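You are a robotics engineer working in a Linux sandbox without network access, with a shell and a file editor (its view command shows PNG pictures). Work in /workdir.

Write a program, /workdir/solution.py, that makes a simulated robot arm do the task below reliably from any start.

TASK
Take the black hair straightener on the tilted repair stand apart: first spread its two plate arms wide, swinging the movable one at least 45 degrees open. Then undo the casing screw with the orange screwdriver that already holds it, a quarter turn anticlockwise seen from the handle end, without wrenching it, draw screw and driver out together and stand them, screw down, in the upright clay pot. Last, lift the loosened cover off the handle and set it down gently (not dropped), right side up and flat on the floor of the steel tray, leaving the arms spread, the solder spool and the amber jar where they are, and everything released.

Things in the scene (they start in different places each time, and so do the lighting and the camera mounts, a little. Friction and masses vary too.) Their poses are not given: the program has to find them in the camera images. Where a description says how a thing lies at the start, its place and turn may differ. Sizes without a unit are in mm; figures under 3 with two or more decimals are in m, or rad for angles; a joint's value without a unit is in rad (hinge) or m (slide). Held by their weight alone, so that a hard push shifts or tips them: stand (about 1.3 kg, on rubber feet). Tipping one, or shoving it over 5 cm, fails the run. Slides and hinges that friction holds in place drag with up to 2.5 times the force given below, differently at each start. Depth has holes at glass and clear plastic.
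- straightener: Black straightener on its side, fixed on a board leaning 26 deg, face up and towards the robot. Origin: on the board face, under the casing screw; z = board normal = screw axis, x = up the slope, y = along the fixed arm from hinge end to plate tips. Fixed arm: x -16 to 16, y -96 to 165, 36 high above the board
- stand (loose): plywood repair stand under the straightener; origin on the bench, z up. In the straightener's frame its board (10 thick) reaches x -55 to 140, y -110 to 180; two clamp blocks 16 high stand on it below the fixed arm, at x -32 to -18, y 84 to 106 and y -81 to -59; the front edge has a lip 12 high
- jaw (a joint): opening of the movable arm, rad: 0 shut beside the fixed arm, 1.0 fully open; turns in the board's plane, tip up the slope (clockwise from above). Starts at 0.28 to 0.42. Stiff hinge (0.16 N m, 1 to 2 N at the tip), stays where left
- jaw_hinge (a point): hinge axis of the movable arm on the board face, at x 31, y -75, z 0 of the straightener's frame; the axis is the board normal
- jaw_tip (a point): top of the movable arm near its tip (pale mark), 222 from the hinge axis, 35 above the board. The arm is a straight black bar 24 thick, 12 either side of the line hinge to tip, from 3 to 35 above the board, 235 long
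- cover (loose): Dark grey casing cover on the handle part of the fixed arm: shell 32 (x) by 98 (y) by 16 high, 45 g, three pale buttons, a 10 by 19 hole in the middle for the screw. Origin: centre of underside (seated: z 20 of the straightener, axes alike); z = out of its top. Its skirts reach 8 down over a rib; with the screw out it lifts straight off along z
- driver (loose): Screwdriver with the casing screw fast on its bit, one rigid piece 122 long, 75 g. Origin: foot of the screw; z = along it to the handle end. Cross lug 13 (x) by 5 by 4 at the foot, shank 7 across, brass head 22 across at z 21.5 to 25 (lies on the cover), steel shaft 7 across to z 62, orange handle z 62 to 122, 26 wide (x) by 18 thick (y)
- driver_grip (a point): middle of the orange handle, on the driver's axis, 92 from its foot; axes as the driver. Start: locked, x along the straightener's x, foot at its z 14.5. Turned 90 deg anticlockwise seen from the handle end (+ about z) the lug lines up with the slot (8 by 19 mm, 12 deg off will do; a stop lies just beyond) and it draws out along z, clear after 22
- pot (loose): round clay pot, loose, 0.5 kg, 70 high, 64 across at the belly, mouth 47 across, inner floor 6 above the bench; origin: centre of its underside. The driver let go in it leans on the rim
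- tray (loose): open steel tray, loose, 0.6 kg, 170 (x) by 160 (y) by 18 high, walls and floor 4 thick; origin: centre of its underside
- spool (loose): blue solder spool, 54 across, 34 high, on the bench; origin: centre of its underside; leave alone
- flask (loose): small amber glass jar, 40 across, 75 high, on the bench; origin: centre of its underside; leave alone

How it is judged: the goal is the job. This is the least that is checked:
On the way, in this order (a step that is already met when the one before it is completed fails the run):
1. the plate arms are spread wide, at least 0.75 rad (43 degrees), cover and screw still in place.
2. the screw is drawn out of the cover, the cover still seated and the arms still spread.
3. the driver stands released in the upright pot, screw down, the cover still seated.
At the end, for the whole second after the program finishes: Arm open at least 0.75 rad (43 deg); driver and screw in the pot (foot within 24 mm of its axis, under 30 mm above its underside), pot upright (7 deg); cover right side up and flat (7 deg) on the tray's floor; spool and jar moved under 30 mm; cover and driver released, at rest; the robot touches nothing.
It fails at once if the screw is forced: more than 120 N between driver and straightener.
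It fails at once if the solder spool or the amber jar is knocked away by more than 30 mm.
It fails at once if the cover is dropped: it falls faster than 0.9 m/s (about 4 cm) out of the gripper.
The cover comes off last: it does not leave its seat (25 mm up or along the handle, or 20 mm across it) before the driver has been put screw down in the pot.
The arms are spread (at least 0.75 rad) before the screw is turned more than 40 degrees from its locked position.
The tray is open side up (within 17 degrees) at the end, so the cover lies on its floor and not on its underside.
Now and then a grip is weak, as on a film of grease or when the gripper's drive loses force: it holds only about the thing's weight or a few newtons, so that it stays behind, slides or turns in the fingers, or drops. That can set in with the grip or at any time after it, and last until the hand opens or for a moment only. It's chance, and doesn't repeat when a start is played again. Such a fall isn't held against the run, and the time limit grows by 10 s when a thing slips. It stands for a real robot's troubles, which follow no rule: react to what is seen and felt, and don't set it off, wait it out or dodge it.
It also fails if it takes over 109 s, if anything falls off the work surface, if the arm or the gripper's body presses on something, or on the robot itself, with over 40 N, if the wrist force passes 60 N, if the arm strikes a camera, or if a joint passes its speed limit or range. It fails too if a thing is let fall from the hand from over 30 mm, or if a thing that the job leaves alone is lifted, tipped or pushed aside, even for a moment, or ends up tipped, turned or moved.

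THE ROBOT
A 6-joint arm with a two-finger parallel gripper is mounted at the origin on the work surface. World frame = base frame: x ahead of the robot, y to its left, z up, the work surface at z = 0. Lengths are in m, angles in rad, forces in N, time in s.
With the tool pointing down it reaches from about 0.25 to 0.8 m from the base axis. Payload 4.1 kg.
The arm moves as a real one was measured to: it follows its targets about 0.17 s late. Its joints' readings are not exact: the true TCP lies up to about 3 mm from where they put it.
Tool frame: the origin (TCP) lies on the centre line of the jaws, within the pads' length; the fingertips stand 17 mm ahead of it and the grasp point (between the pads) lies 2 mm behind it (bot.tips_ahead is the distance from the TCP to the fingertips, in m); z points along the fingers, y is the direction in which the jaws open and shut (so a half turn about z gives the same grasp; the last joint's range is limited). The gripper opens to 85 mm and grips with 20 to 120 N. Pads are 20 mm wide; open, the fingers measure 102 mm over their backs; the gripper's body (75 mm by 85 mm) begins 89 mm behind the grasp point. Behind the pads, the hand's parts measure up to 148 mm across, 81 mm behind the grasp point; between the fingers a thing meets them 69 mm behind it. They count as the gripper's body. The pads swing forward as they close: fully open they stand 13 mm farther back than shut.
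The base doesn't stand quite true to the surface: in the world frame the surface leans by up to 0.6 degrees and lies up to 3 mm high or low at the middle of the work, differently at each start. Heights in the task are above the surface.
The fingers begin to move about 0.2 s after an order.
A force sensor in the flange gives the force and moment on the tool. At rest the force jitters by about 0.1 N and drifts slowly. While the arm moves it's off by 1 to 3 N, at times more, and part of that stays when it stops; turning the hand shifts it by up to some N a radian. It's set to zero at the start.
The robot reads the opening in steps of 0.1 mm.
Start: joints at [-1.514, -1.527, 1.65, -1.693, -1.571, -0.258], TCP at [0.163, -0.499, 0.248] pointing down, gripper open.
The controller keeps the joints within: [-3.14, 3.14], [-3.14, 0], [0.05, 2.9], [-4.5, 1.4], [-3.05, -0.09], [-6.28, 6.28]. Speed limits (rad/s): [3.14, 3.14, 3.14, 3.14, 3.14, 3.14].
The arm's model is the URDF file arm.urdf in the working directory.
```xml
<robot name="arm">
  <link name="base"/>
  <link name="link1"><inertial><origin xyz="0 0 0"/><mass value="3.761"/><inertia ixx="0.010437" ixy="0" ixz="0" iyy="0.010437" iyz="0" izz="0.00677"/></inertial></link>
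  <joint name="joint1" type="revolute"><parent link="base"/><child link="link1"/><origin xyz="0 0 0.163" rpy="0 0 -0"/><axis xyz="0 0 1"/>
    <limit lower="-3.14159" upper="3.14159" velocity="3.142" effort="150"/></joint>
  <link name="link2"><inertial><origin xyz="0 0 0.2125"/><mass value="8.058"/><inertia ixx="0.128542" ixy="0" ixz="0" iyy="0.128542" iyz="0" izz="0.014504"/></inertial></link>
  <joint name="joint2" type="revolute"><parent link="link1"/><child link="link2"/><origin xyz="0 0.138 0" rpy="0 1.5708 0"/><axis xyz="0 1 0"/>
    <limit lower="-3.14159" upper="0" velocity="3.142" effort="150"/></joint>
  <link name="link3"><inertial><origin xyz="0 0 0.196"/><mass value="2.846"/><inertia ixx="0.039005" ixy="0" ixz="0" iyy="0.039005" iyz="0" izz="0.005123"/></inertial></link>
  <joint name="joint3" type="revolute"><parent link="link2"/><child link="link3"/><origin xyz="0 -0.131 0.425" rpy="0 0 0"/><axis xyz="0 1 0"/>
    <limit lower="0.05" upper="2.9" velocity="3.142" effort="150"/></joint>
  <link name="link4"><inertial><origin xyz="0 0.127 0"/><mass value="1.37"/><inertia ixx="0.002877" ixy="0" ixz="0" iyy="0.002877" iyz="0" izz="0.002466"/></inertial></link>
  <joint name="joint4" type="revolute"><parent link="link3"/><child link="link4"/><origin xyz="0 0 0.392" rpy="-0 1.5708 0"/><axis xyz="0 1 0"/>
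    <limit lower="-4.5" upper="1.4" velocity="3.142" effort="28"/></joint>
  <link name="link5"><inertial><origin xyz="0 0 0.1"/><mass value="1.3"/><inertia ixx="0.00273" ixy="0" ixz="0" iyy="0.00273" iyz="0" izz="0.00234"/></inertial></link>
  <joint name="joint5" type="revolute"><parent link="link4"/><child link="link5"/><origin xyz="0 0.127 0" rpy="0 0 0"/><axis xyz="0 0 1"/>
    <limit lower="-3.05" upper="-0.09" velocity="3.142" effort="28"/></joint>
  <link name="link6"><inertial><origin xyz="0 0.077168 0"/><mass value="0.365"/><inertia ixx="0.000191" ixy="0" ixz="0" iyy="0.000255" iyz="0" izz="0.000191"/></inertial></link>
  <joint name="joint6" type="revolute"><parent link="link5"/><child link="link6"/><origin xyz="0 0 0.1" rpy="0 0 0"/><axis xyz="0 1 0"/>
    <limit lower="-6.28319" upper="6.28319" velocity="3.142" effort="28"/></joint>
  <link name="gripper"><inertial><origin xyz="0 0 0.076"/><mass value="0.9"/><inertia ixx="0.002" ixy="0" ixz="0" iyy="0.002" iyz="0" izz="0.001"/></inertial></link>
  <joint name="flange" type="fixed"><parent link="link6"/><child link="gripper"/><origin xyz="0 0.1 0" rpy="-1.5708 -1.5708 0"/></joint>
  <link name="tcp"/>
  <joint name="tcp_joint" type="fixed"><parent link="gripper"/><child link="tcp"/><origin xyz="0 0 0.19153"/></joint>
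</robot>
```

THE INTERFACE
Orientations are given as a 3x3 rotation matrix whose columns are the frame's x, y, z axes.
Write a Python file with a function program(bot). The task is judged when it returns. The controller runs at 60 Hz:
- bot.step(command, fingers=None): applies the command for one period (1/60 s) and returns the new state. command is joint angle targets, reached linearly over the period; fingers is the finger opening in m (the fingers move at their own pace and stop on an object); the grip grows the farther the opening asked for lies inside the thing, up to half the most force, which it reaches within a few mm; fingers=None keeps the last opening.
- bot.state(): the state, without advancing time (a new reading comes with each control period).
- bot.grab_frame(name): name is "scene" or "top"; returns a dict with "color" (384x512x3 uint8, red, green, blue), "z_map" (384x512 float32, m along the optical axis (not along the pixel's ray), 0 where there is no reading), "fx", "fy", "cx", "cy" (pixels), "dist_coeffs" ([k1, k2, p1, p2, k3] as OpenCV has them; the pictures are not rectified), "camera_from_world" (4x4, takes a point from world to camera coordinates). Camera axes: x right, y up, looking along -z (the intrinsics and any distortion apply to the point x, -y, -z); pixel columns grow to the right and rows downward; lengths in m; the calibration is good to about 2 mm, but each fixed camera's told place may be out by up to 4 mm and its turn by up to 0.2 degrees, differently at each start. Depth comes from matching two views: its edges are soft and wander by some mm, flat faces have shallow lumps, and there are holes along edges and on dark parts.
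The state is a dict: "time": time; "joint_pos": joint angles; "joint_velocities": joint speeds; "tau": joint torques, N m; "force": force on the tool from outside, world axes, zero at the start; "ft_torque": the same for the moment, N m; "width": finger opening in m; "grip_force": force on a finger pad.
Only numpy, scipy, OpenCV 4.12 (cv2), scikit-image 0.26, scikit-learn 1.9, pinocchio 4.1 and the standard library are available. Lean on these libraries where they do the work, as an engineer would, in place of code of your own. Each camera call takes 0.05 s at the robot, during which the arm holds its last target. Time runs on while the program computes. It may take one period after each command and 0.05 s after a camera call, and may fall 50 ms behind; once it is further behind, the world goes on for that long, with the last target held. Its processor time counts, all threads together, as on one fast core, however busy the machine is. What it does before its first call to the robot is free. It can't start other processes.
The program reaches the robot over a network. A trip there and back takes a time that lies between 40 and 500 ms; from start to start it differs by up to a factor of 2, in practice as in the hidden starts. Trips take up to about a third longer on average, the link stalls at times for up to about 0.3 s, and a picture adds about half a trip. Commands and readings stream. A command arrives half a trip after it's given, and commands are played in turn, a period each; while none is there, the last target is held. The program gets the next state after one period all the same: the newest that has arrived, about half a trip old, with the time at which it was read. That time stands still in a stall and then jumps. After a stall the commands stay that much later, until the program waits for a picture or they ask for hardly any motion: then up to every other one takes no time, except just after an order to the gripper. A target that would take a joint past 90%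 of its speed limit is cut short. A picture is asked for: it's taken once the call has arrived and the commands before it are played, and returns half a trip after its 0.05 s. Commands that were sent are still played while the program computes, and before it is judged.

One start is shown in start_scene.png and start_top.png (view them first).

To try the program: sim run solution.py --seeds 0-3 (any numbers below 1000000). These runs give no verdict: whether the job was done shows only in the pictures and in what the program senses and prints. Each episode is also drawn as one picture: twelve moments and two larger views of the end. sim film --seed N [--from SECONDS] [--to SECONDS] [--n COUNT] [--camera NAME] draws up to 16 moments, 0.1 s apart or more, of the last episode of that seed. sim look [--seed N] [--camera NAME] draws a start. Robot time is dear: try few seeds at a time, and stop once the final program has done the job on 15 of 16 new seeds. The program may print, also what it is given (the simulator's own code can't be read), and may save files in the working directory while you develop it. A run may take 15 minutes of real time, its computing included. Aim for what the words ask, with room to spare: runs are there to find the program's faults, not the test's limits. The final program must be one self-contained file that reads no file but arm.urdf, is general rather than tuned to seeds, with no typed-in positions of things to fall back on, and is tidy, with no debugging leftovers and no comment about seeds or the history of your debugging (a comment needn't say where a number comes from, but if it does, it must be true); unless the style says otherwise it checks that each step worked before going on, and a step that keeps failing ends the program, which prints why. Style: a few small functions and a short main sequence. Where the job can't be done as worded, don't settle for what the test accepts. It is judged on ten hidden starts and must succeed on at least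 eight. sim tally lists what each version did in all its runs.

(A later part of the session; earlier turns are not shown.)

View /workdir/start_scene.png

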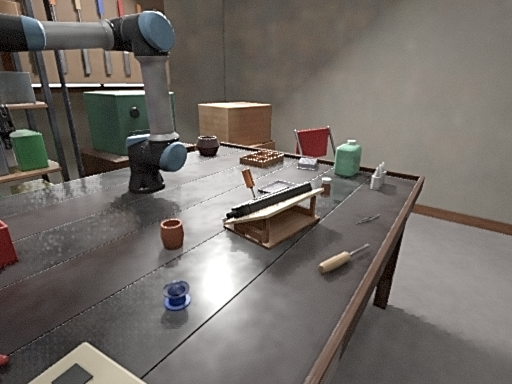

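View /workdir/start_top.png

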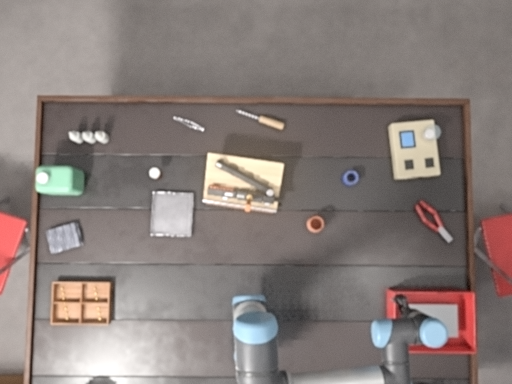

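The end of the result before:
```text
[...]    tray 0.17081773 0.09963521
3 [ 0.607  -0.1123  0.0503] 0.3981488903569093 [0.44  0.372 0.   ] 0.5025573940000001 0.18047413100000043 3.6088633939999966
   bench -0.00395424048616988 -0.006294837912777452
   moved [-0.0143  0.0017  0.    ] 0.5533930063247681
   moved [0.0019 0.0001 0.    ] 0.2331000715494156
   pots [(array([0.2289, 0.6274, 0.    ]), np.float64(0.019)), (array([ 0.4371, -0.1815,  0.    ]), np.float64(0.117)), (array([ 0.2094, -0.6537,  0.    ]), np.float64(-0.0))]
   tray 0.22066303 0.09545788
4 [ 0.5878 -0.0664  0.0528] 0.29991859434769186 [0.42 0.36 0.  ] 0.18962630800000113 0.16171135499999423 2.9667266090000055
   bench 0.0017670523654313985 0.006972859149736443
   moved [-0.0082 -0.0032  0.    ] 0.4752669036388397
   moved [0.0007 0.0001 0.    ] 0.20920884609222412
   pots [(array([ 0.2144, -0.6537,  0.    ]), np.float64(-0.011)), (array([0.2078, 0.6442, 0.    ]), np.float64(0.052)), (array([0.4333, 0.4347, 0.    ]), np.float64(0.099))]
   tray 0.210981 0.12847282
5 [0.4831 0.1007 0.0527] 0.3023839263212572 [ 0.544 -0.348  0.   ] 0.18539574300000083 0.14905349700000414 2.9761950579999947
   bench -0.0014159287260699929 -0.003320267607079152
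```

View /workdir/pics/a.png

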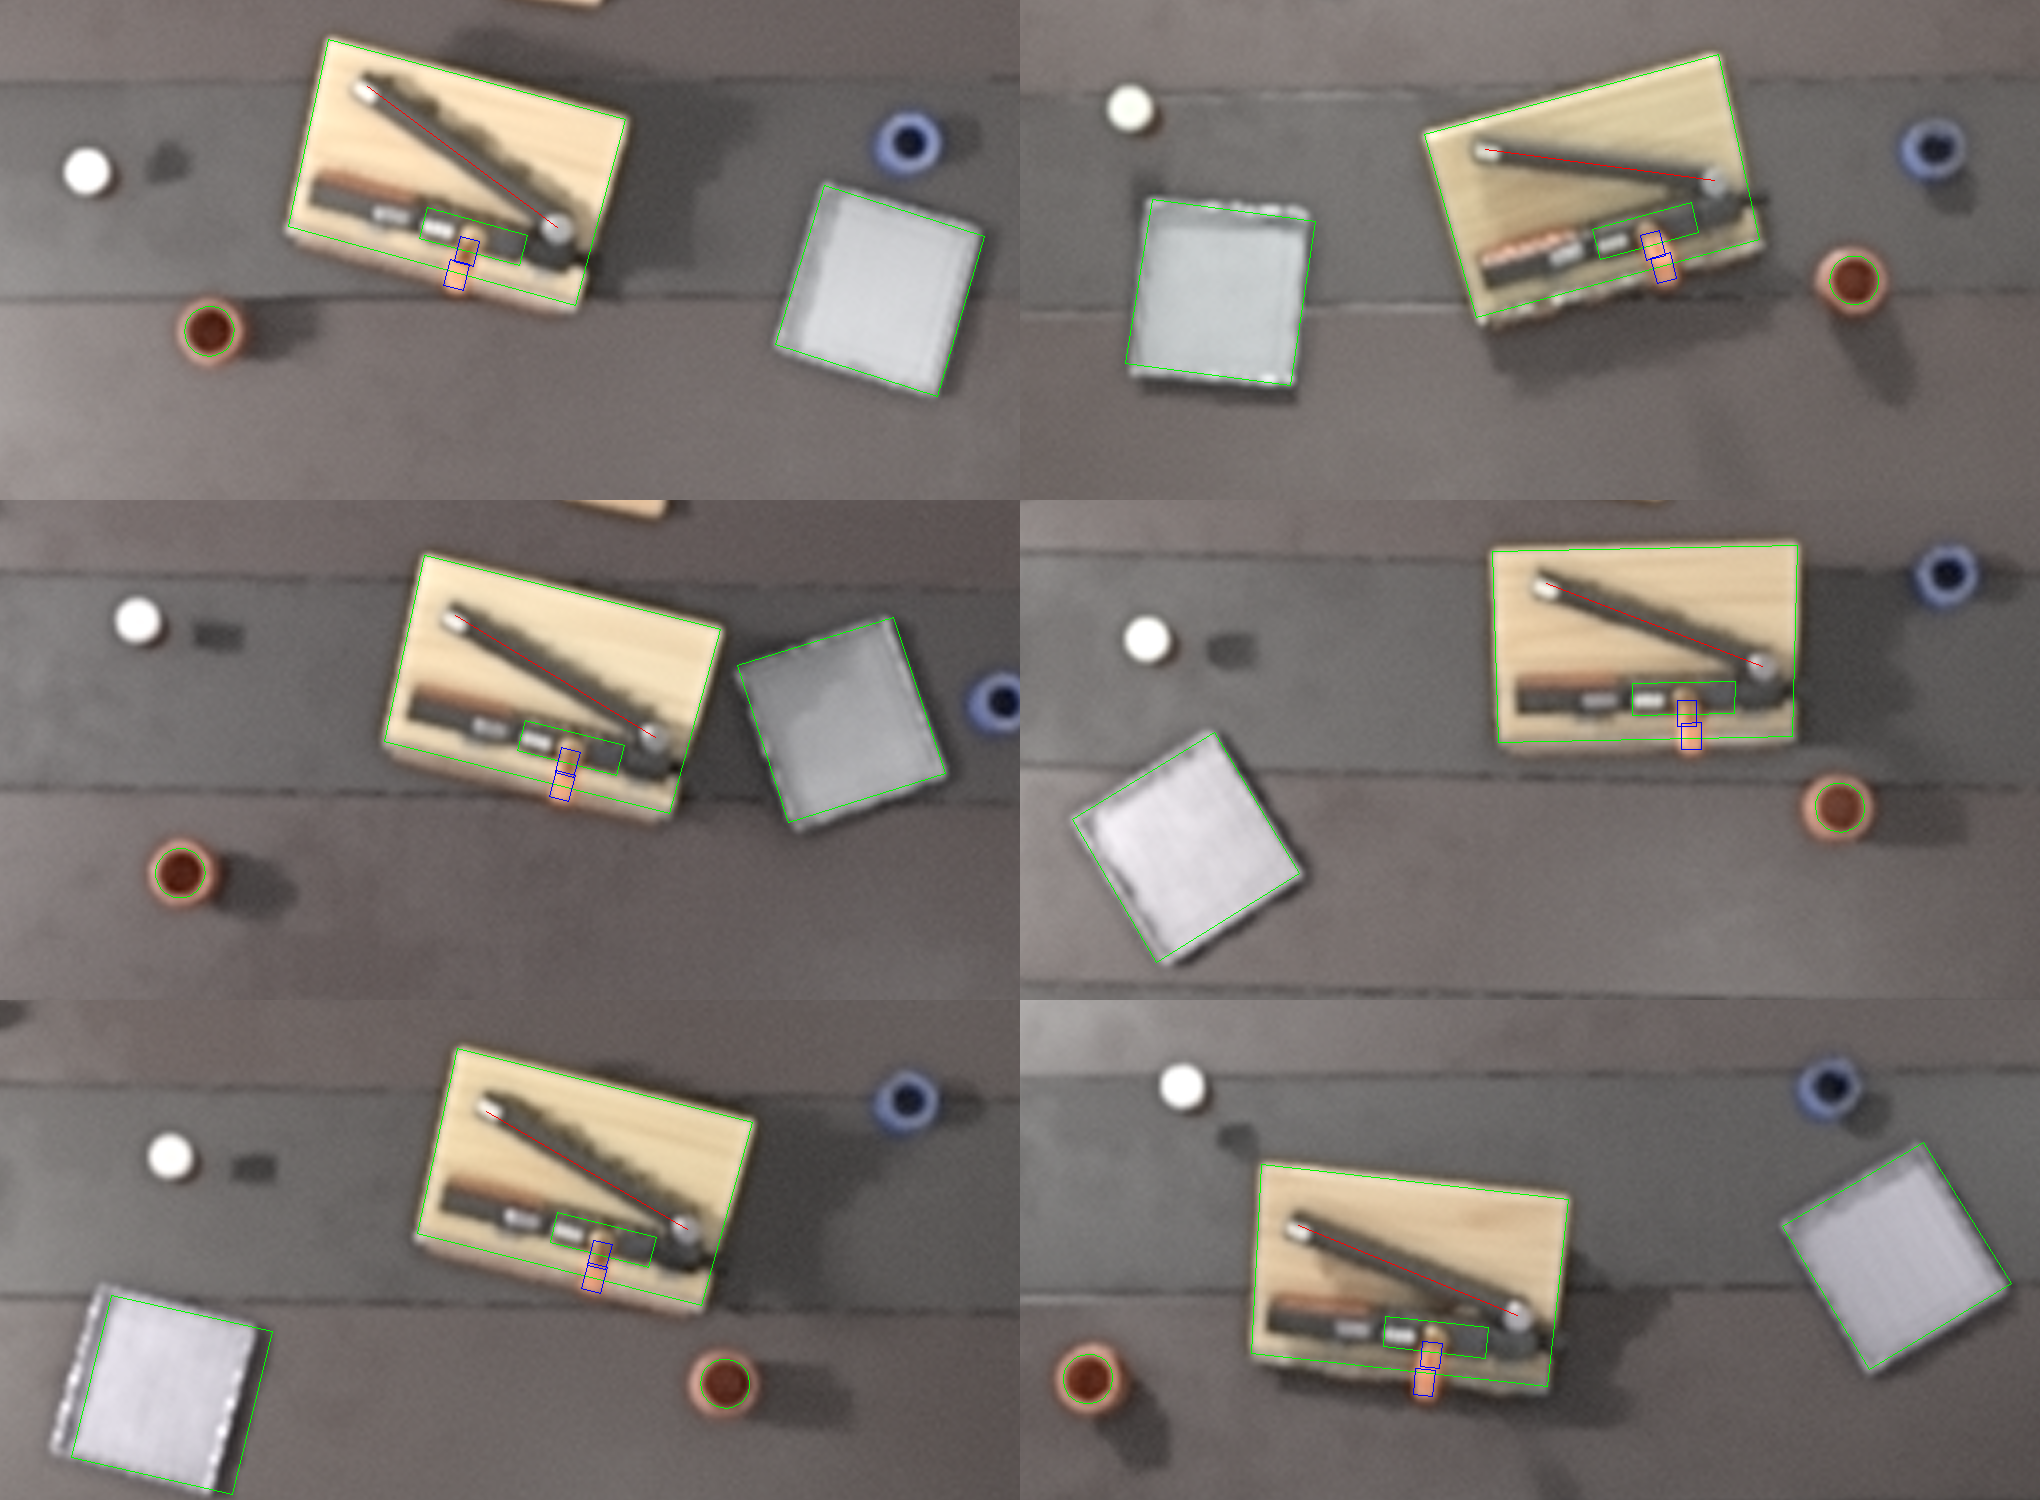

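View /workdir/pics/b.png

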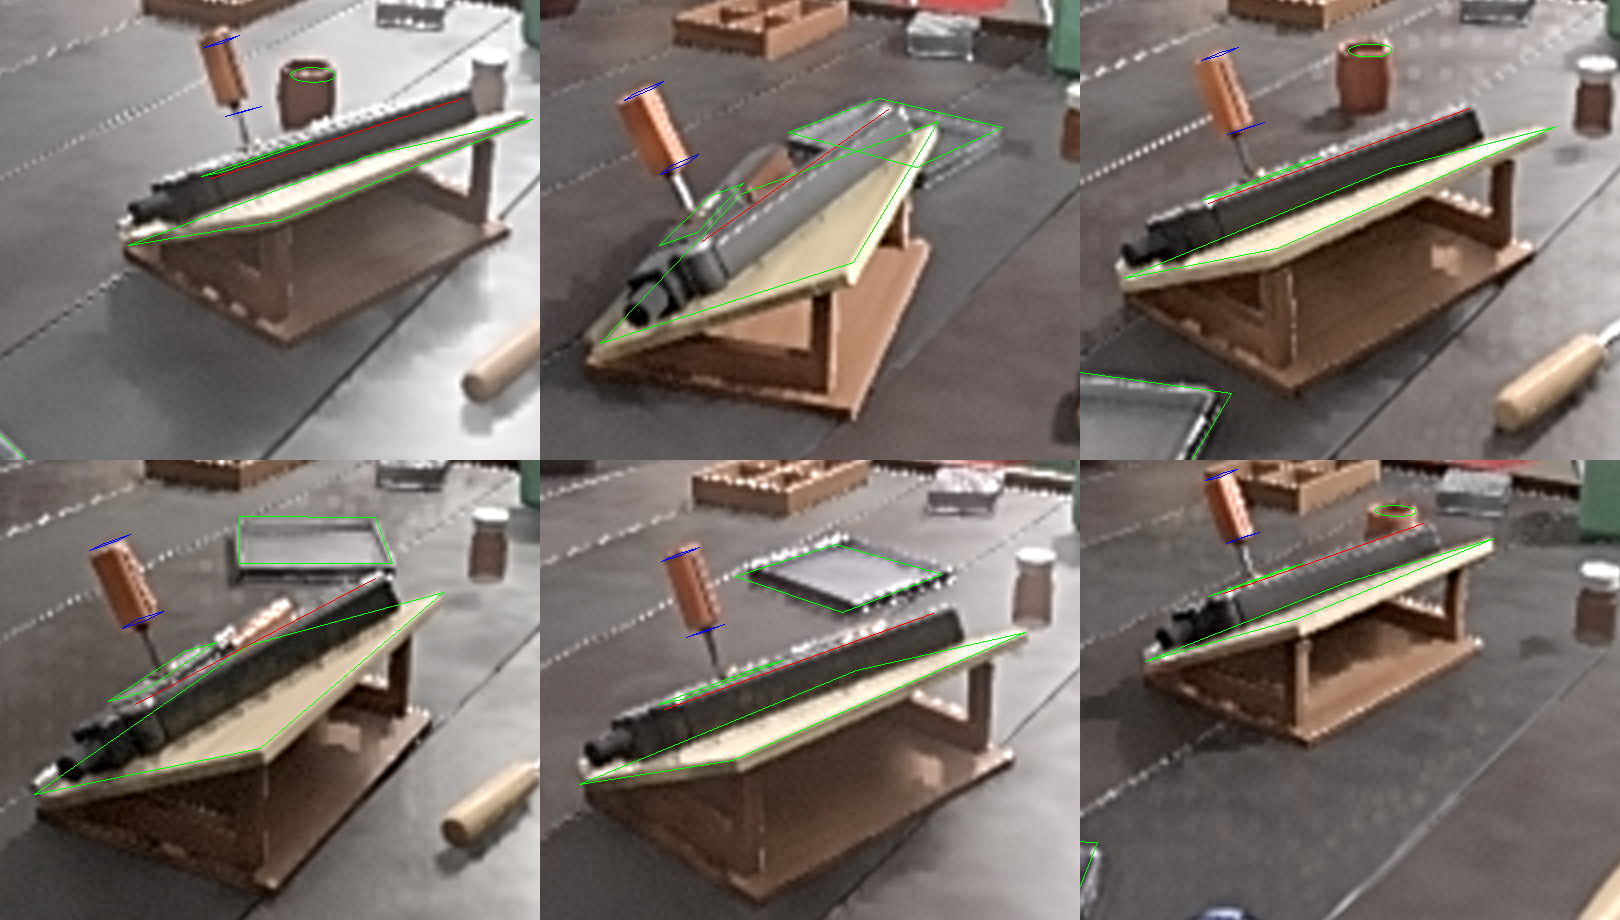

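```bash
cd /workdir; cat > dev/arm0.py <<'E'

import time,pickle
cv2.setNumThreads(1)
DOWN = turn(X, np.pi)
LOG=[];MARK=[]
class Arm:
    def __init__(self, bot):
        self.bot = bot
        self.model = pin.buildModelFromUrdf("arm.urdf")
        self.data, self.tcp = self.model.createData(), self.model.getFrameId("tcp")
        self.state = bot.state()
        self.q = self.state["joint_pos"].copy()
        self.target = self.fk(self.q)
        self.fing=0.085
    def fk(self, q):
        pin.framesForwardKinematics(self.model, self.data, q)
        return self.data.oMf[self.tcp].copy()
    def step(self, pose, fingers=None):
        for _ in range(2):
            error = pin.log6(self.fk(self.q).actInv(pose)).vector
            self.q = self.q + np.linalg.solve(pin.computeFrameJacobian(self.model, self.data, self.q, self.tcp), error)
        self.target, self.state = pose, self.bot.step(self.q, fingers)
        if fingers is not None:self.fing=fingers
        LOG.append(dict(self.state,cmd=pose.homogeneous,act=self.fk(self.state['joint_pos']).homogeneous,fing=self.fing))
    def wait(self,s,fingers=None):
        for _ in range(int(s*60)): self.step(self.target,fingers)
    def move(self, goal, T, fingers=None):
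        start = self.target
        spin = pin.log3(start.rotation.T @ goal.rotation)
        for u in np.linspace(0, 1, int(T*60) + 1)[1:]:
            s = u ** 3 * (10 - 15 * u + 6 * u * u)
            self.step(pin.SE3(start.rotation @ pin.exp3(s * spin), (1 - s) * start.translation + s * goal.translation), fingers)
def mark(s): MARK.append((len(LOG),s))
def program(bot):
  try:
    arm=Arm(bot)
    t=time.process_time()
    v=View(bot,'top',2); print(time.process_time()-t); S=find_stand(v); a=jaw_angle(v,S); P=find_pot(v,S); print(time.process_time()-t); T=find_tray(v,S); print(time.process_time()-t, bot.state()['time'])
    print(arm.target)
    H=turn(Z,np.pi)*DOWN
    if np.trace(arm.target.rotation.T@(S*H).rotation)<np.trace(arm.target.rotation.T@(S*DOWN).rotation): H=DOWN
    mark('go')
    arm.move(S*shift(0,130,150)*H,2.5,0.0)
    arm.move(S*shift(0,130,36+17+10)*H,1.2); arm.wait(.6)
    mark('touch'); f0=arm.state['force']
    for i in range(300):
        arm.step(arm.target*shift(z=4/60))
        if (arm.state['force']-f0)@S.rotation[:,2]>3: break
    arm.wait(.5)
    arm.move(S*shift(0,130,70)*H,.7)
    mark('jaw')
    J=lambda a,z:S*at(HINGE,-a)*shift(-22,190,z+17)*H
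    arm.move(J(a-.08,55),.8); arm.move(J(a-.08,15),.8)
    for u in np.linspace(0,1,180): arm.step(J(a-.08+(0.9-a+.08)*(3*u*u-2*u**3),15))
    arm.move(J(.87,15),.4); arm.move(J(.87,160),1.2)
    mark('togrip')
    arm.move(S*shift(0,0,175)*H,1.2,0.05)
    arm.move(S*shift(0,0,110)*H,1.2); arm.wait(.6)
    mark('close');f0=arm.state['force']
    for w in np.arange(0.04,0.017,-0.006/60):
        arm.step(arm.target,w)
        if np.linalg.norm(arm.state['force']-f0)>3: break
    arm.wait(1.); arm.wait(.6,0.055)
    mark('turn')
    arm.move(S*shift(0,0,110)*turn(Z,np.pi/2)*H,1.5); arm.wait(.6)
    mark('close2');f0=arm.state['force']
    for w in np.arange(0.048,0.025,-0.006/60):
        arm.step(arm.target,w)
        if np.linalg.norm(arm.state['force']-f0)>3: break
    arm.wait(1.); arm.wait(.6,0.055)
    mark('end')
  finally:
    pickle.dump((LOG,MARK,S.homogeneous),open('data/log.pkl','wb'))
E
cat > dev/pl.py <<'E'
import pickle,sys,numpy as np
np.set_printoptions(precision=2,suppress=True,linewidth=200,floatmode='fixed',sign=' ')
L,M,S=pickle.load(open(sys.argv[1],'rb')); Si=np.linalg.inv(S)
if len(sys.argv)<3: print([(i,s,round(L[min(i,len(L)-1)]['time'],1)) for i,s in M])
for a in sys.argv[2:]:
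  for i in range(*map(int,a.split(':'))):
    l=L[i]; print(i,'%.2f'%l['time'],'c',(Si@l['cmd'])[:3,3]*1e3,'a',(Si@l['act'])[:3,3]*1e3,'F',Si[:3,:3]@l['force'],'M',Si[:3,:3]@l['ft_torque']*10,'w %.1f %.1f g %.1f'%(l['fing']*1e3,l['width']*1e3,l['grip_force']))
  print()
E
cat dev/see.py dev/arm0.py > dev/e1.py; sim run dev/e1.py --seeds 0; python3 dev/pl.py data/log.pkl; ls pics
```

```text
seed 0: ran (33.46 s, 2.5 s of it while the program computed)
  peaks (forces smoothed over 0.04 s; joint_speed as a share of its limit): {'wrist_N': 17.11, 'joint_speed': 0.6}
  printed:
    2.297494031
       moved [-0.013   0.0001  0.    ] 0.5703338980674744
       moved [0.0016 0.0005 0.    ] 0.2373061627149582
       pots [(array([0.239 , 0.6319, 0.    ]), np.float64(0.028)), (array([ 0.2333, -0.6789,  0.    ]), np.float64(0.029)), (array([0.4858, 0.2953, 0.    ]), np.float64(0.113))]
    2.4373954249999996
       tray 0.22177649 0.098453015
    6.1093391310000005 2.8917
      R =
        0.309634    -0.950856 -1.34867e-05
       -0.950856    -0.309634  0.000110148
    -0.000108911 -2.12817e-05           -1
      p =   0.16254 -0.499186  0.248149
seed 0 drawn, picture: /workdir/pics/film_7_0.png
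1 run
[(0, 'go', 2.9), (258, 'touch', 7.2), (409, 'jaw', 9.7), (781, 'togrip', 15.9), (961, 'close', 18.9), (1287, 'turn', 24.4), (1413, 'close2', 26.5), (1739, 'end', 31.8)]
a.png
all_scene.png
all_top.png
b.png
c.png
film_7_0.png
```

```bash
cd /workdir; python3 dev/pl.py data/log.pkl 0:300:25 300:400:4 410:960:16 1080:1290:8 1290:1420:12 1530:1739:8
```

View /workdir/pics/film_7_0.png

```text
0 2.91 c [-150.88 -633.74  293.39] a [-150.87 -633.75  293.39] F [ 0.15 -0.20 -0.13] M [-0.04  0.00  0.00] w 0.0 85.4 g 0.0
25 3.34 c [-144.92 -603.59  287.73] a [-150.53 -631.92  293.02] F [-0.47 -1.01 -0.40] M [-0.58  0.33  0.30] w 0.0 74.5 g 0.0
50 3.76 c [-117.71 -465.83  261.87] a [-139.59 -578.56  283.01] F [ 0.20 -1.57  0.88] M [-1.04  0.93  0.48] w 0.0 12.0 g 0.0
75 4.17 c [ -73.55 -242.33  219.91] a [-106.46 -420.73  253.09] F [-2.30 -3.04  0.08] M [ 1.36  3.05 -0.51] w 0.0 0.0 g 0.0
100 4.58 c [-30.19 -22.82 178.69] a [ -61.85 -202.42  210.43] F [-4.73 -2.59 -0.55] M [ 0.33  6.05 -0.18] w 0.0 0.0 g 0.0
125 5.00 c [ -4.79 105.74 154.55] a [-22.34   3.63 173.06] F [-5.45 -4.37 -1.02] M [ 0.05  8.83  0.26] w 0.0 0.0 g 0.0
150 5.42 c [   0.00  130.00  150.00] a [ -2.90 113.98 152.89] F [-8.20 -4.70 -0.90] M [-0.87  9.91  0.56] w 0.0 0.0 g 0.0
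175 5.82 c [   0.00  130.00  128.02] a [ -0.02 129.76 148.95] F [-7.75 -5.21 -0.14] M [-1.58 10.31  0.70] w 0.0 0.0 g 0.0
200 6.26 c [   0.00  130.00   76.24] a [   0.18  130.11  116.01] F [-8.38 -6.02  0.53] M [-1.68 10.12  0.68] w 0.0 0.0 g 0.0
225 6.67 c [   0.00  130.00   63.00] a [ -0.07 129.97  70.52] F [-7.67 -4.96 -0.20] M [-1.59 10.26  0.64] w 0.0 0.0 g 0.0
250 7.07 c [   0.00  130.00   63.00] a [   0.00  129.99   63.11] F [-8.01 -5.08 -0.00] M [-1.68 10.31  0.58] w 0.0 0.0 g 0.0
275 7.51 c [ -0.00 130.00  61.80] a [ -0.01 130.01  62.90] F [-8.08 -4.60 -0.13] M [-1.51 10.16  0.65] w 0.0 0.0 g 0.0

300 7.92 c [ -0.00 130.00  60.13] a [ -0.00 129.99  61.44] F [-7.51 -4.47 -0.13] M [-1.59 10.15  0.50] w 0.0 0.0 g 0.0
304 7.99 c [ -0.00 130.00  59.87] a [ -0.00 130.01  61.17] F [-7.73 -5.18 -0.27] M [-1.67 10.10  0.61] w 0.0 0.0 g 0.0
308 8.06 c [ -0.00 130.00  59.60] a [ -0.01 130.01  60.91] F [-7.50 -4.64 -0.44] M [-1.60 10.00  0.67] w 0.0 0.0 g 0.0
312 8.11 c [ -0.00 130.00  59.33] a [ -0.01 130.00  60.70] F [-7.36 -4.67 -0.29] M [-1.51 10.01  0.53] w 0.0 0.0 g 0.0
316 8.19 c [ -0.00 130.00  59.07] a [ -0.00 129.99  60.38] F [-7.41 -4.66  0.02] M [-1.58 10.10  0.59] w 0.0 0.0 g 0.0
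320 8.26 c [ -0.00 130.00  58.80] a [   0.00  130.00   60.13] F [-7.25 -4.96 -0.11] M [-1.59 10.12  0.61] w 0.0 0.0 g 0.0
324 8.32 c [ -0.00 130.00  58.53] a [   0.00  130.00   59.87] F [-7.45 -5.65  0.29] M [-1.69 10.01  0.58] w 0.0 0.0 g 0.0
328 8.38 c [ -0.00 130.00  58.27] a [   0.00  130.00   59.67] F [-7.76 -5.32 -0.19] M [-1.70 10.09  0.58] w 0.0 0.0 g 0.0
332 8.44 c [ -0.00 130.00  58.00] a [   0.00  130.01   59.41] F [-8.03 -5.21  0.34] M [-1.73 10.11  0.62] w 0.0 0.0 g 0.0
336 8.53 c [ -0.00 130.00  57.73] a [   0.05  130.04   59.13] F [-9.43 -5.52  4.92] M [-3.04 15.15  0.52] w 0.0 -0.0 g 2.5
340 8.59 c [ -0.00 130.00  57.73] a [   0.07  130.09   59.04] F [-11.72  -6.88  10.97] M [-7.32 22.63  0.65] w 0.0 0.0 g 5.5
344 8.64 c [ -0.00 130.00  57.73] a [   0.13  130.12   58.96] F [-11.33  -7.23  11.40] M [-7.34 21.07  0.53] w 0.0 0.0 g 5.7
348 8.72 c [ -0.00 130.00  57.73] a [   0.32  130.18   58.82] F [-10.90  -6.91  13.83] M [-7.56 20.88  0.56] w 0.0 0.0 g 7.0
352 8.78 c [ -0.00 130.00  57.73] a [   0.43  130.22   58.72] F [-10.84  -6.80  14.94] M [-7.63 20.70  0.45] w 0.0 0.0 g 7.6
356 8.86 c [ -0.00 130.00  57.73] a [   0.52  130.26   58.64] F [-11.20  -7.06  15.75] M [-7.82 20.71  0.49] w 0.0 0.0 g 8.1
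360 8.93 c [ -0.00 130.00  57.73] a [   0.59  130.28   58.62] F [-11.04  -7.09  16.49] M [-7.87 20.61  0.35] w 0.0 0.0 g 8.2
364 8.99 c [ -0.00 130.00  57.73] a [   0.61  130.28   58.61] F [-11.10  -7.10  16.58] M [-7.92 20.67  0.45] w 0.0 0.0 g 8.3
368 9.06 c [ -0.00 130.00  57.75] a [   0.61  130.29   58.59] F [-11.28  -7.10  16.47] M [-8.00 20.68  0.42] w 0.0 0.0 g 8.3
372 9.12 c [ -0.00 130.00  58.02] a [   0.62  130.29   58.60] F [-11.25  -7.36  16.36] M [-8.02 20.74  0.49] w 0.0 0.0 g 8.3
376 9.18 c [ -0.00 130.00  58.85] a [   0.61  130.29   58.59] F [-11.35  -7.29  16.73] M [-8.13 20.95  0.41] w 0.0 0.0 g 8.3
380 9.24 c [ -0.00 130.00  60.31] a [   0.62  130.28   58.59] F [-11.33  -7.27  16.60] M [-8.14 20.91  0.33] w 0.0 0.0 g 8.3
384 9.32 c [ -0.00 130.00  62.25] a [   0.60  130.28   58.63] F [-10.29  -6.60  13.88] M [-6.64 17.81  0.43] w 0.0 0.0 g 7.0
388 9.39 c [ -0.00 130.00  64.41] a [   0.51  130.29   58.79] F [-7.44 -4.80  4.80] M [-1.12  8.30  0.47] w 0.0 -0.0 g 2.4
392 9.44 c [ -0.00 130.00  66.50] a [   0.29  130.14   58.95] F [-8.01 -4.97  0.17] M [-1.69 10.30  0.59] w 0.0 0.0 g 0.0
396 9.53 c [ -0.00 130.00  68.22] a [ -0.02 130.00  60.03] F [-7.66 -5.00 -1.11] M [-1.83 10.10  0.63] w 0.0 0.0 g 0.0

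410 9.74 c [   0.05  129.99   70.00] a [   0.00  130.00   64.63] F [-7.87 -5.23 -0.98] M [-1.78 10.18  0.63] w 0.0 0.0 g 0.0
426 10.03 c [  19.04  125.16   70.55] a [   0.12  129.99   69.50] F [-8.57 -5.02 -1.37] M [-1.84 10.41  0.54] w 0.0 0.0 g 0.0
442 10.28 c [  58.64  115.10   71.70] a [  10.86  127.31   70.24] F [-9.13 -5.46 -0.28] M [-1.53 10.96  0.65] w 0.0 0.0 g 0.0
458 10.55 c [  69.18  112.42   71.97] a [  48.06  117.98   71.36] F [-5.56 -3.23 -0.14] M [-1.12  9.36  0.39] w 0.0 0.0 g 0.0
474 10.82 c [  69.18  112.42   60.99] a [  67.64  112.81   71.81] F [-6.01 -3.38 -0.36] M [-0.92  9.29  0.42] w 0.0 0.0 g 0.0
490 11.07 c [  69.18  112.42   38.09] a [  69.18  112.49   64.47] F [-6.69 -2.59 -0.53] M [-0.91  9.76  0.36] w 0.0 0.0 g 0.0
506 11.34 c [  69.19  112.42   32.00] a [  69.19  112.43   43.60] F [-6.57 -2.23 -0.44] M [-0.70  9.70  0.38] w 0.0 0.0 g 0.0
522 11.62 c [  71.94  111.84   32.00] a [  69.13  112.37   32.77] F [-6.09 -2.65 -0.03] M [-0.83  9.45  0.32] w 0.0 0.0 g 0.0
538 11.88 c [  78.90  110.17   32.00] a [  71.16  112.01   32.03] F [-6.12 -2.89 -0.65] M [-0.77  9.51  0.23] w 0.0 0.0 g 0.0
554 12.16 c [  89.03  107.26   32.00] a [  77.25  110.59   31.99] F [-6.23 -1.84 -1.05] M [-0.62  9.66  0.38] w 0.0 0.0 g 0.0
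570 12.41 c [ 101.23  102.91   32.00] a [  85.77  108.27   31.95] F [-8.94 -1.22  0.84] M [  0.03  16.29   0.28] w 0.0 0.0 g 1.1
586 12.69 c [ 114.43   97.11   32.00] a [  98.21  104.08   31.95] F [-7.57 -1.17  0.92] M [  1.23  15.75   0.28] w 0.0 0.0 g 1.1
602 12.93 c [ 127.60   90.08   32.00] a [ 109.96   99.24   31.95] F [-6.37 -0.35  0.43] M [  2.32  14.88   0.17] w 0.0 0.0 g 1.1
618 13.22 c [ 139.81   82.30   32.00] a [ 124.01   92.19   31.94] F [-5.24  0.56  0.27] M [  4.35  13.58   0.32] w 0.0 0.0 g 1.1
634 13.49 c [ 150.30   74.50   32.00] a [ 136.90   84.40   31.95] F [-5.12  1.95 -0.35] M [  6.30  11.91   0.27] w 0.0 0.0 g 1.1
650 13.74 c [ 158.49   67.59   32.00] a [ 147.18   77.11   31.95] F [-3.03  2.55 -0.74] M [ 7.96  9.93  0.30] w 0.0 0.0 g 1.1
666 14.01 c [ 163.90   62.55   32.00] a [ 156.08   69.94   31.96] F [-1.69  2.94 -1.14] M [ 8.92  8.47  0.40] w 0.0 0.0 g 1.1
682 14.29 c [ 166.13   60.37   32.00] a [ 162.62   64.05   31.97] F [-1.31  3.39 -1.38] M [ 8.65  8.23  0.29] w 0.0 0.0 g 1.1
698 14.55 c [ 163.46   62.95   32.00] a [ 165.56   61.22   31.98] F [-1.17  2.85 -1.41] M [ 8.59  7.73  0.31] w 0.0 0.0 g 1.1
714 14.82 c [ 162.04   64.33   32.74] a [ 164.23   62.21   31.99] F [-0.95 -0.05 -0.21] M [-0.01  7.74  0.03] w 0.0 0.0 g 0.0
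730 15.09 c [ 162.04   64.33   56.72] a [ 162.08   64.19   32.66] F [-1.20 -0.03 -0.37] M [-0.01  7.90  0.02] w 0.0 0.0 g 0.0
746 15.36 c [ 162.04   64.33  112.04] a [ 161.87   64.27   51.13] F [-0.82 -0.76 -2.48] M [-0.09  8.00  0.04] w 0.0 0.0 g 0.0
762 15.62 c [ 162.04   64.33  161.99] a [ 162.26   64.39   99.32] F [ 0.51  0.70 -1.94] M [ 0.06  7.94  0.10] w 0.0 0.0 g 0.0
778 15.88 c [ 162.04   64.33  176.97] a [ 162.46   64.47  150.39] F [-0.36  0.48 -1.13] M [ 0.09  7.95  0.09] w 0.0 0.0 g 0.0
794 16.15 c [ 153.33   60.87  176.89] a [ 162.26   64.41  174.48] F [-1.03 -0.10 -1.30] M [ 0.01  8.00  0.12] w 50.0 0.0 g 0.0
810 16.40 c [ 105.87   42.03  176.31] a [ 156.70   62.15  176.79] F [-0.97 -0.87 -0.03] M [ 0.37  7.03  0.00] w 50.0 17.1 g 0.0
826 16.68 c [  40.94   16.25  175.51] a [ 126.13   49.97  176.64] F [-1.64  0.58  0.62] M [ 0.29  6.85  0.02] w 50.0 50.0 g 0.0
842 16.96 c [   3.49    1.38  175.04] a [  66.96   26.29  176.05] F [-5.39 -3.44 -0.54] M [-0.82  9.41  0.27] w 50.0 50.0 g 0.0
858 17.23 c [  0.00  -0.00 174.67] a [  16.29    6.32  175.38] F [-7.33 -4.99 -1.46] M [-1.84 10.80  0.49] w 50.0 50.0 g 0.0
874 17.48 c [  0.00  -0.00 163.92] a [   1.44    0.53  175.03] F [-7.69 -4.75 -1.10] M [-1.93 10.29  0.56] w 50.0 50.0 g 0.0
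890 17.74 c [  0.00  -0.00 139.12] a [   0.19    0.05  168.71] F [-8.55 -5.29  0.72] M [-1.60 10.28  0.65] w 50.0 50.0 g 0.0
906 18.01 c [   0.00    0.00  116.73] a [   0.15    0.04  148.07] F [-8.27 -4.65 -0.26] M [-1.64 10.01  0.60] w 50.0 50.0 g 0.0
922 18.28 c [   0.00    0.00  110.01] a [   0.02    0.00  123.14] F [-6.95 -4.96 -1.02] M [-1.70  9.92  0.51] w 50.0 50.0 g 0.0
938 18.55 c [   0.00    0.00  110.00] a [ -0.06  -0.01 111.45] F [-7.75 -4.81  0.29] M [-1.58 10.12  0.56] w 50.0 50.0 g 0.0
954 18.82 c [   0.00    0.00  110.00] a [ -0.02  -0.00 110.06] F [-8.24 -4.70 -0.14] M [-1.61 10.25  0.61] w 50.0 50.0 g 0.0

1080 20.91 c [   0.00    0.00  110.00] a [   0.00    0.00  110.01] F [-7.86 -4.85 -0.36] M [-1.64 10.14  0.66] w 28.1 30.5 g 0.0
1088 21.02 c [   0.00    0.00  110.00] a [   0.00    0.00  110.01] F [-7.93 -4.81 -0.28] M [-1.56 10.12  0.61] w 27.3 29.8 g 0.0
1096 21.18 c [   0.00    0.00  110.00] a [   0.00    0.00  110.00] F [-7.96 -5.03 -0.14] M [-1.60 10.12  0.62] w 26.5 28.8 g 0.0
1104 21.30 c [   0.00    0.00  110.00] a [   0.00    0.00  110.01] F [-7.88 -4.72 -0.31] M [-1.63 10.22  0.60] w 25.7 28.2 g 0.0
1112 21.46 c [   0.00    0.00  110.00] a [  0.02  -0.00 110.01] F [-7.92 -4.72 -0.46] M [-1.75 10.00  0.55] w 24.9 27.2 g 0.0
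1120 21.58 c [   0.00    0.00  110.00] a [  0.02  -0.01 110.01] F [-7.94 -5.01 -0.35] M [-1.92 10.03  0.59] w 24.1 26.5 g 0.1
1128 21.73 c [   0.00    0.00  110.00] a [  0.03  -0.03 110.01] F [-7.64 -5.28  0.06] M [-2.87 10.13  0.69] w 23.3 25.5 g 0.2
1136 21.86 c [   0.00    0.00  110.00] a [  0.04  -0.06 110.02] F [-7.73 -5.61  0.07] M [-3.46 10.08  0.65] w 22.5 24.8 g 0.3
1144 21.97 c [   0.00    0.00  110.00] a [  0.04  -0.07 110.01] F [-7.69 -5.33  0.24] M [-3.37 10.09  0.59] w 21.7 24.1 g 0.3
1152 22.10 c [   0.00    0.00  110.00] a [  0.06  -0.09 110.03] F [-7.83 -5.51  0.64] M [-3.98 10.16  0.66] w 20.9 23.3 g 0.4
1160 22.15 c [   0.00    0.00  110.00] a [  0.06  -0.09 110.03] F [-8.14 -5.51  0.49] M [-4.20 10.09  0.56] w 20.1 23.0 g 0.4
1168 22.38 c [   0.00    0.00  110.00] a [  0.10  -0.14 110.05] F [-7.68 -5.86  0.87] M [-5.78 10.08  0.79] w 19.3 21.7 g 0.7
1176 22.52 c [   0.00    0.00  110.00] a [  0.12  -0.15 110.07] F [-7.94 -5.90  1.26] M [-6.11 10.13  0.66] w 18.5 21.1 g 0.7
1184 22.66 c [   0.00    0.00  110.00] a [  0.10  -0.16 110.06] F [-7.82 -6.15  1.06] M [-6.23 10.11  0.75] w 17.7 21.0 g 0.7
1192 22.78 c [   0.00    0.00  110.00] a [  0.13  -0.17 110.08] F [-7.68 -6.60  1.03] M [-7.33 10.06  0.67] w 17.1 20.1 g 0.9
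1200 22.92 c [   0.00    0.00  110.00] a [  0.16  -0.25 110.09] F [-7.84 -6.29  1.15] M [-7.28 10.37  0.65] w 17.1 19.5 g 1.8
1208 23.05 c [   0.00    0.00  110.00] a [  0.09  -0.22 110.03] F [-7.52 -7.40  1.17] M [-9.33  9.57  0.70] w 17.1 18.6 g 3.9
1216 23.19 c [   0.00    0.00  110.00] a [  0.16  -0.44 110.06] F [-7.96 -8.95  1.86] M [-15.68  10.66   0.82] w 17.1 17.9 g 10.7
1224 23.31 c [   0.00    0.00  110.00] a [  0.18  -0.55 110.07] F [-8.33 -9.10  2.58] M [-18.02  11.67   0.92] w 17.1 17.5 g 17.9
1232 23.46 c [   0.00    0.00  110.00] a [  0.15  -0.55 110.05] F [-8.07 -9.26  2.61] M [-17.93  11.58   0.90] w 17.1 17.5 g 18.0
1240 23.56 c [   0.00    0.00  110.00] a [  0.16  -0.55 110.06] F [-8.12 -9.29  2.52] M [-17.91  11.59   0.95] w 17.1 17.5 g 18.0
1248 23.73 c [   0.00    0.00  110.00] a [  0.16  -0.56 110.06] F [-8.24 -9.34  2.49] M [-17.89  11.63   0.93] w 17.1 17.5 g 18.0
1256 23.82 c [   0.00    0.00  110.00] a [  0.15  -0.55 110.06] F [-8.03 -9.13  2.58] M [-17.88  11.58   0.93] w 55.0 17.5 g 18.0
1264 23.98 c [   0.00    0.00  110.00] a [  0.17  -0.56 110.06] F [-8.24 -9.38  2.58] M [-17.90  11.56   0.97] w 55.0 17.5 g 18.0
1272 24.06 c [   0.00    0.00  110.00] a [  0.18  -0.56 110.06] F [-8.25 -9.38  2.36] M [-17.92  11.59   0.95] w 55.0 17.5 g 18.0
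1280 24.06 c [   0.00    0.00  110.00] a [  0.18  -0.56 110.06] F [-8.25 -9.38  2.36] M [-17.92  11.59   0.95] w 55.0 17.5 g 18.0
1288 24.39 c [   0.00    0.00  110.00] a [ -0.00  -0.00 110.00] F [-7.42 -5.17 -0.23] M [-1.78  9.93  0.52] w 55.0 54.1 g 0.0

1290 24.43 c [   0.00    0.00  110.00] a [ -0.00   0.00 110.00] F [-7.27 -5.24 -0.16] M [-1.78  9.94  0.57] w 55.0 54.9 g 0.0
1302 24.62 c [   0.00    0.00  110.00] a [   0.00    0.01  109.99] F [-7.57 -5.01 -0.23] M [-1.68  9.97  0.49] w 55.0 55.1 g 0.0
1314 24.81 c [   0.00    0.00  110.00] a [   0.01    0.01  110.01] F [-7.94 -5.15 -0.03] M [-1.73 10.13  0.54] w 55.0 55.1 g 0.0
1326 25.02 c [   0.00    0.00  110.00] a [   0.02    0.01  110.01] F [-8.02 -5.91 -1.16] M [-1.93 10.13  0.64] w 55.0 55.1 g 0.0
1338 25.22 c [   0.00    0.00  110.00] a [ -0.01   0.00 109.99] F [-7.24 -8.08  0.27] M [-2.40 10.44  0.75] w 55.0 55.1 g 0.0
1350 25.42 c [   0.00    0.00  110.00] a [  0.01  -0.01 110.00] F [-9.58 -9.43 -0.18] M [-3.42 10.46  1.03] w 55.0 55.1 g 0.0
1362 25.62 c [   0.00    0.00  110.00] a [ -0.00   0.00 110.00] F [ -7.55 -14.59  -0.50] M [-4.71 10.16  1.42] w 55.0 55.1 g 0.0
1374 25.78 c [   0.00    0.00  110.00] a [ -0.00   0.00 110.00] F [ -6.68 -15.55  -0.13] M [-5.48  9.66  1.73] w 55.0 55.1 g 0.0
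1386 26.02 c [   0.00    0.00  110.00] a [ -0.01   0.01 109.99] F [ -4.76 -18.12  -0.05] M [-5.97  8.87  1.76] w 55.0 55.1 g 0.0
1398 26.20 c [   0.00    0.00  110.00] a [   0.01    0.00  110.00] F [ -4.57 -19.12  -0.69] M [-6.29  8.91  1.89] w 55.0 55.1 g 0.0
1410 26.43 c [   0.00    0.00  110.00] a [  0.01  -0.00 110.00] F [ -4.17 -18.97  -0.56] M [-6.36  8.83  1.87] w 55.0 55.1 g 0.0

1530 28.42 c [   0.00    0.00  110.00] a [  0.00  -0.00 110.00] F [ -4.30 -18.81   0.00] M [-6.45  8.84  1.93] w 36.3 39.6 g 0.0
1538 28.42 c [   0.00    0.00  110.00] a [  0.00  -0.00 110.00] F [ -4.30 -18.81   0.00] M [-6.45  8.84  1.93] w 35.5 39.6 g 0.0
1546 28.69 c [   0.00    0.00  110.00] a [ -0.00   0.01 110.00] F [ -4.21 -19.07  -0.30] M [-6.40  8.82  1.86] w 34.7 37.9 g 0.0
1554 28.82 c [   0.00    0.00  110.00] a [ -0.01  -0.00 110.00] F [ -4.10 -19.03  -0.56] M [-6.37  8.83  1.85] w 33.9 37.3 g 0.0
1562 28.95 c [   0.00    0.00  110.00] a [ -0.00   0.01 110.00] F [ -4.07 -18.86  -0.49] M [-6.30  8.84  1.97] w 33.1 36.7 g 0.0
1570 29.07 c [   0.00    0.00  110.00] a [ -0.01  -0.01 110.00] F [ -4.09 -19.22  -0.29] M [-6.31  8.79  1.88] w 32.3 36.0 g 0.0
1578 29.23 c [   0.00    0.00  110.00] a [   0.00    0.00  110.00] F [ -4.37 -19.25  -0.44] M [-6.40  8.84  1.86] w 31.5 35.1 g 0.0
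1586 29.36 c [   0.00    0.00  110.00] a [ -0.02   0.00 109.99] F [ -4.03 -18.97  -0.44] M [-6.52  8.78  1.83] w 30.7 34.2 g 0.0
1594 29.48 c [   0.00    0.00  110.00] a [   0.00    0.01  110.00] F [ -3.95 -18.91  -0.26] M [-6.37  8.79  1.86] w 29.9 33.5 g 0.0
1602 29.60 c [   0.00    0.00  110.00] a [ -0.00  -0.00 110.00] F [ -4.08 -19.00  -0.40] M [-6.46  8.93  1.90] w 29.1 32.8 g 0.0
1610 29.74 c [   0.00    0.00  110.00] a [ -0.00   0.00 110.00] F [ -4.00 -18.69  -0.42] M [-6.32  9.04  1.94] w 28.3 32.0 g 0.0
1618 29.88 c [   0.00    0.00  110.00] a [   0.01    0.00  110.01] F [ -4.23 -18.94  -0.31] M [-6.30  9.19  1.88] w 27.5 31.2 g 0.1
1626 30.02 c [   0.00    0.00  110.00] a [ -0.02  -0.00 109.99] F [ -4.34 -18.82  -0.37] M [-6.35  9.18  1.95] w 26.7 30.4 g 0.1
1634 30.15 c [   0.00    0.00  110.00] a [ -0.05   0.01 109.99] F [ -4.64 -18.99   0.33] M [-6.33 10.72  1.75] w 25.9 29.5 g 0.3
1642 30.15 c [   0.00    0.00  110.00] a [ -0.05   0.01 109.99] F [ -4.64 -18.99   0.33] M [-6.33 10.72  1.75] w 25.1 29.5 g 0.3
1650 30.42 c [   0.00    0.00  110.00] a [ -0.08   0.01 109.98] F [ -4.73 -18.69   0.39] M [-6.36 11.74  1.86] w 25.1 28.0 g 0.5
1658 30.53 c [   0.00    0.00  110.00] a [ -0.11   0.03 109.98] F [ -4.92 -18.75   1.02] M [-6.33 12.70  1.86] w 25.1 27.3 g 0.6
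1666 30.69 c [   0.00    0.00  110.00] a [ -0.13   0.01 109.95] F [ -4.37 -18.87  -0.95] M [-6.21 10.67  1.83] w 25.1 26.4 g 1.3
1674 30.82 c [   0.00    0.00  110.00] a [ -0.22   0.03 109.92] F [ -5.54 -18.77   1.85] M [-6.65 15.61  1.74] w 25.1 25.7 g 10.5
1682 30.96 c [   0.00    0.00  110.00] a [ -0.19   0.04 109.97] F [ -5.51 -19.06   2.20] M [-6.83 15.60  1.81] w 25.1 25.5 g 17.9
1690 31.08 c [   0.00    0.00  110.00] a [ -0.18   0.03 109.97] F [ -5.65 -18.94   1.96] M [-6.87 15.48  1.79] w 25.1 25.5 g 17.9
1698 31.21 c [   0.00    0.00  110.00] a [ -0.18   0.03 109.97] F [ -5.80 -18.95   2.09] M [-6.84 15.58  1.76] w 25.1 25.5 g 17.9
1706 31.35 c [   0.00    0.00  110.00] a [ -0.19   0.03 109.97] F [ -5.67 -18.78   1.96] M [-6.80 15.60  1.75] w 55.0 25.5 g 17.9
1714 31.47 c [   0.00    0.00  110.00] a [ -0.19   0.03 109.96] F [ -5.76 -18.75   2.18] M [-6.80 15.51  1.81] w 55.0 25.5 g 17.9
1722 31.62 c [   0.00    0.00  110.00] a [ -0.19   0.03 109.96] F [ -5.66 -18.85   2.19] M [-6.83 15.57  1.80] w 55.0 25.5 g 17.9
1730 31.75 c [   0.00    0.00  110.00] a [ -0.05   0.00 109.99] F [ -3.94 -18.51   0.15] M [-6.42  8.75  1.89] w 55.0 33.9 g 0.0
1738 31.82 c [   0.00    0.00  110.00] a [ -0.01   0.00 110.00] F [ -3.50 -18.62   0.15] M [-6.32  8.71  1.78] w 55.0 43.9 g 0.0
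```

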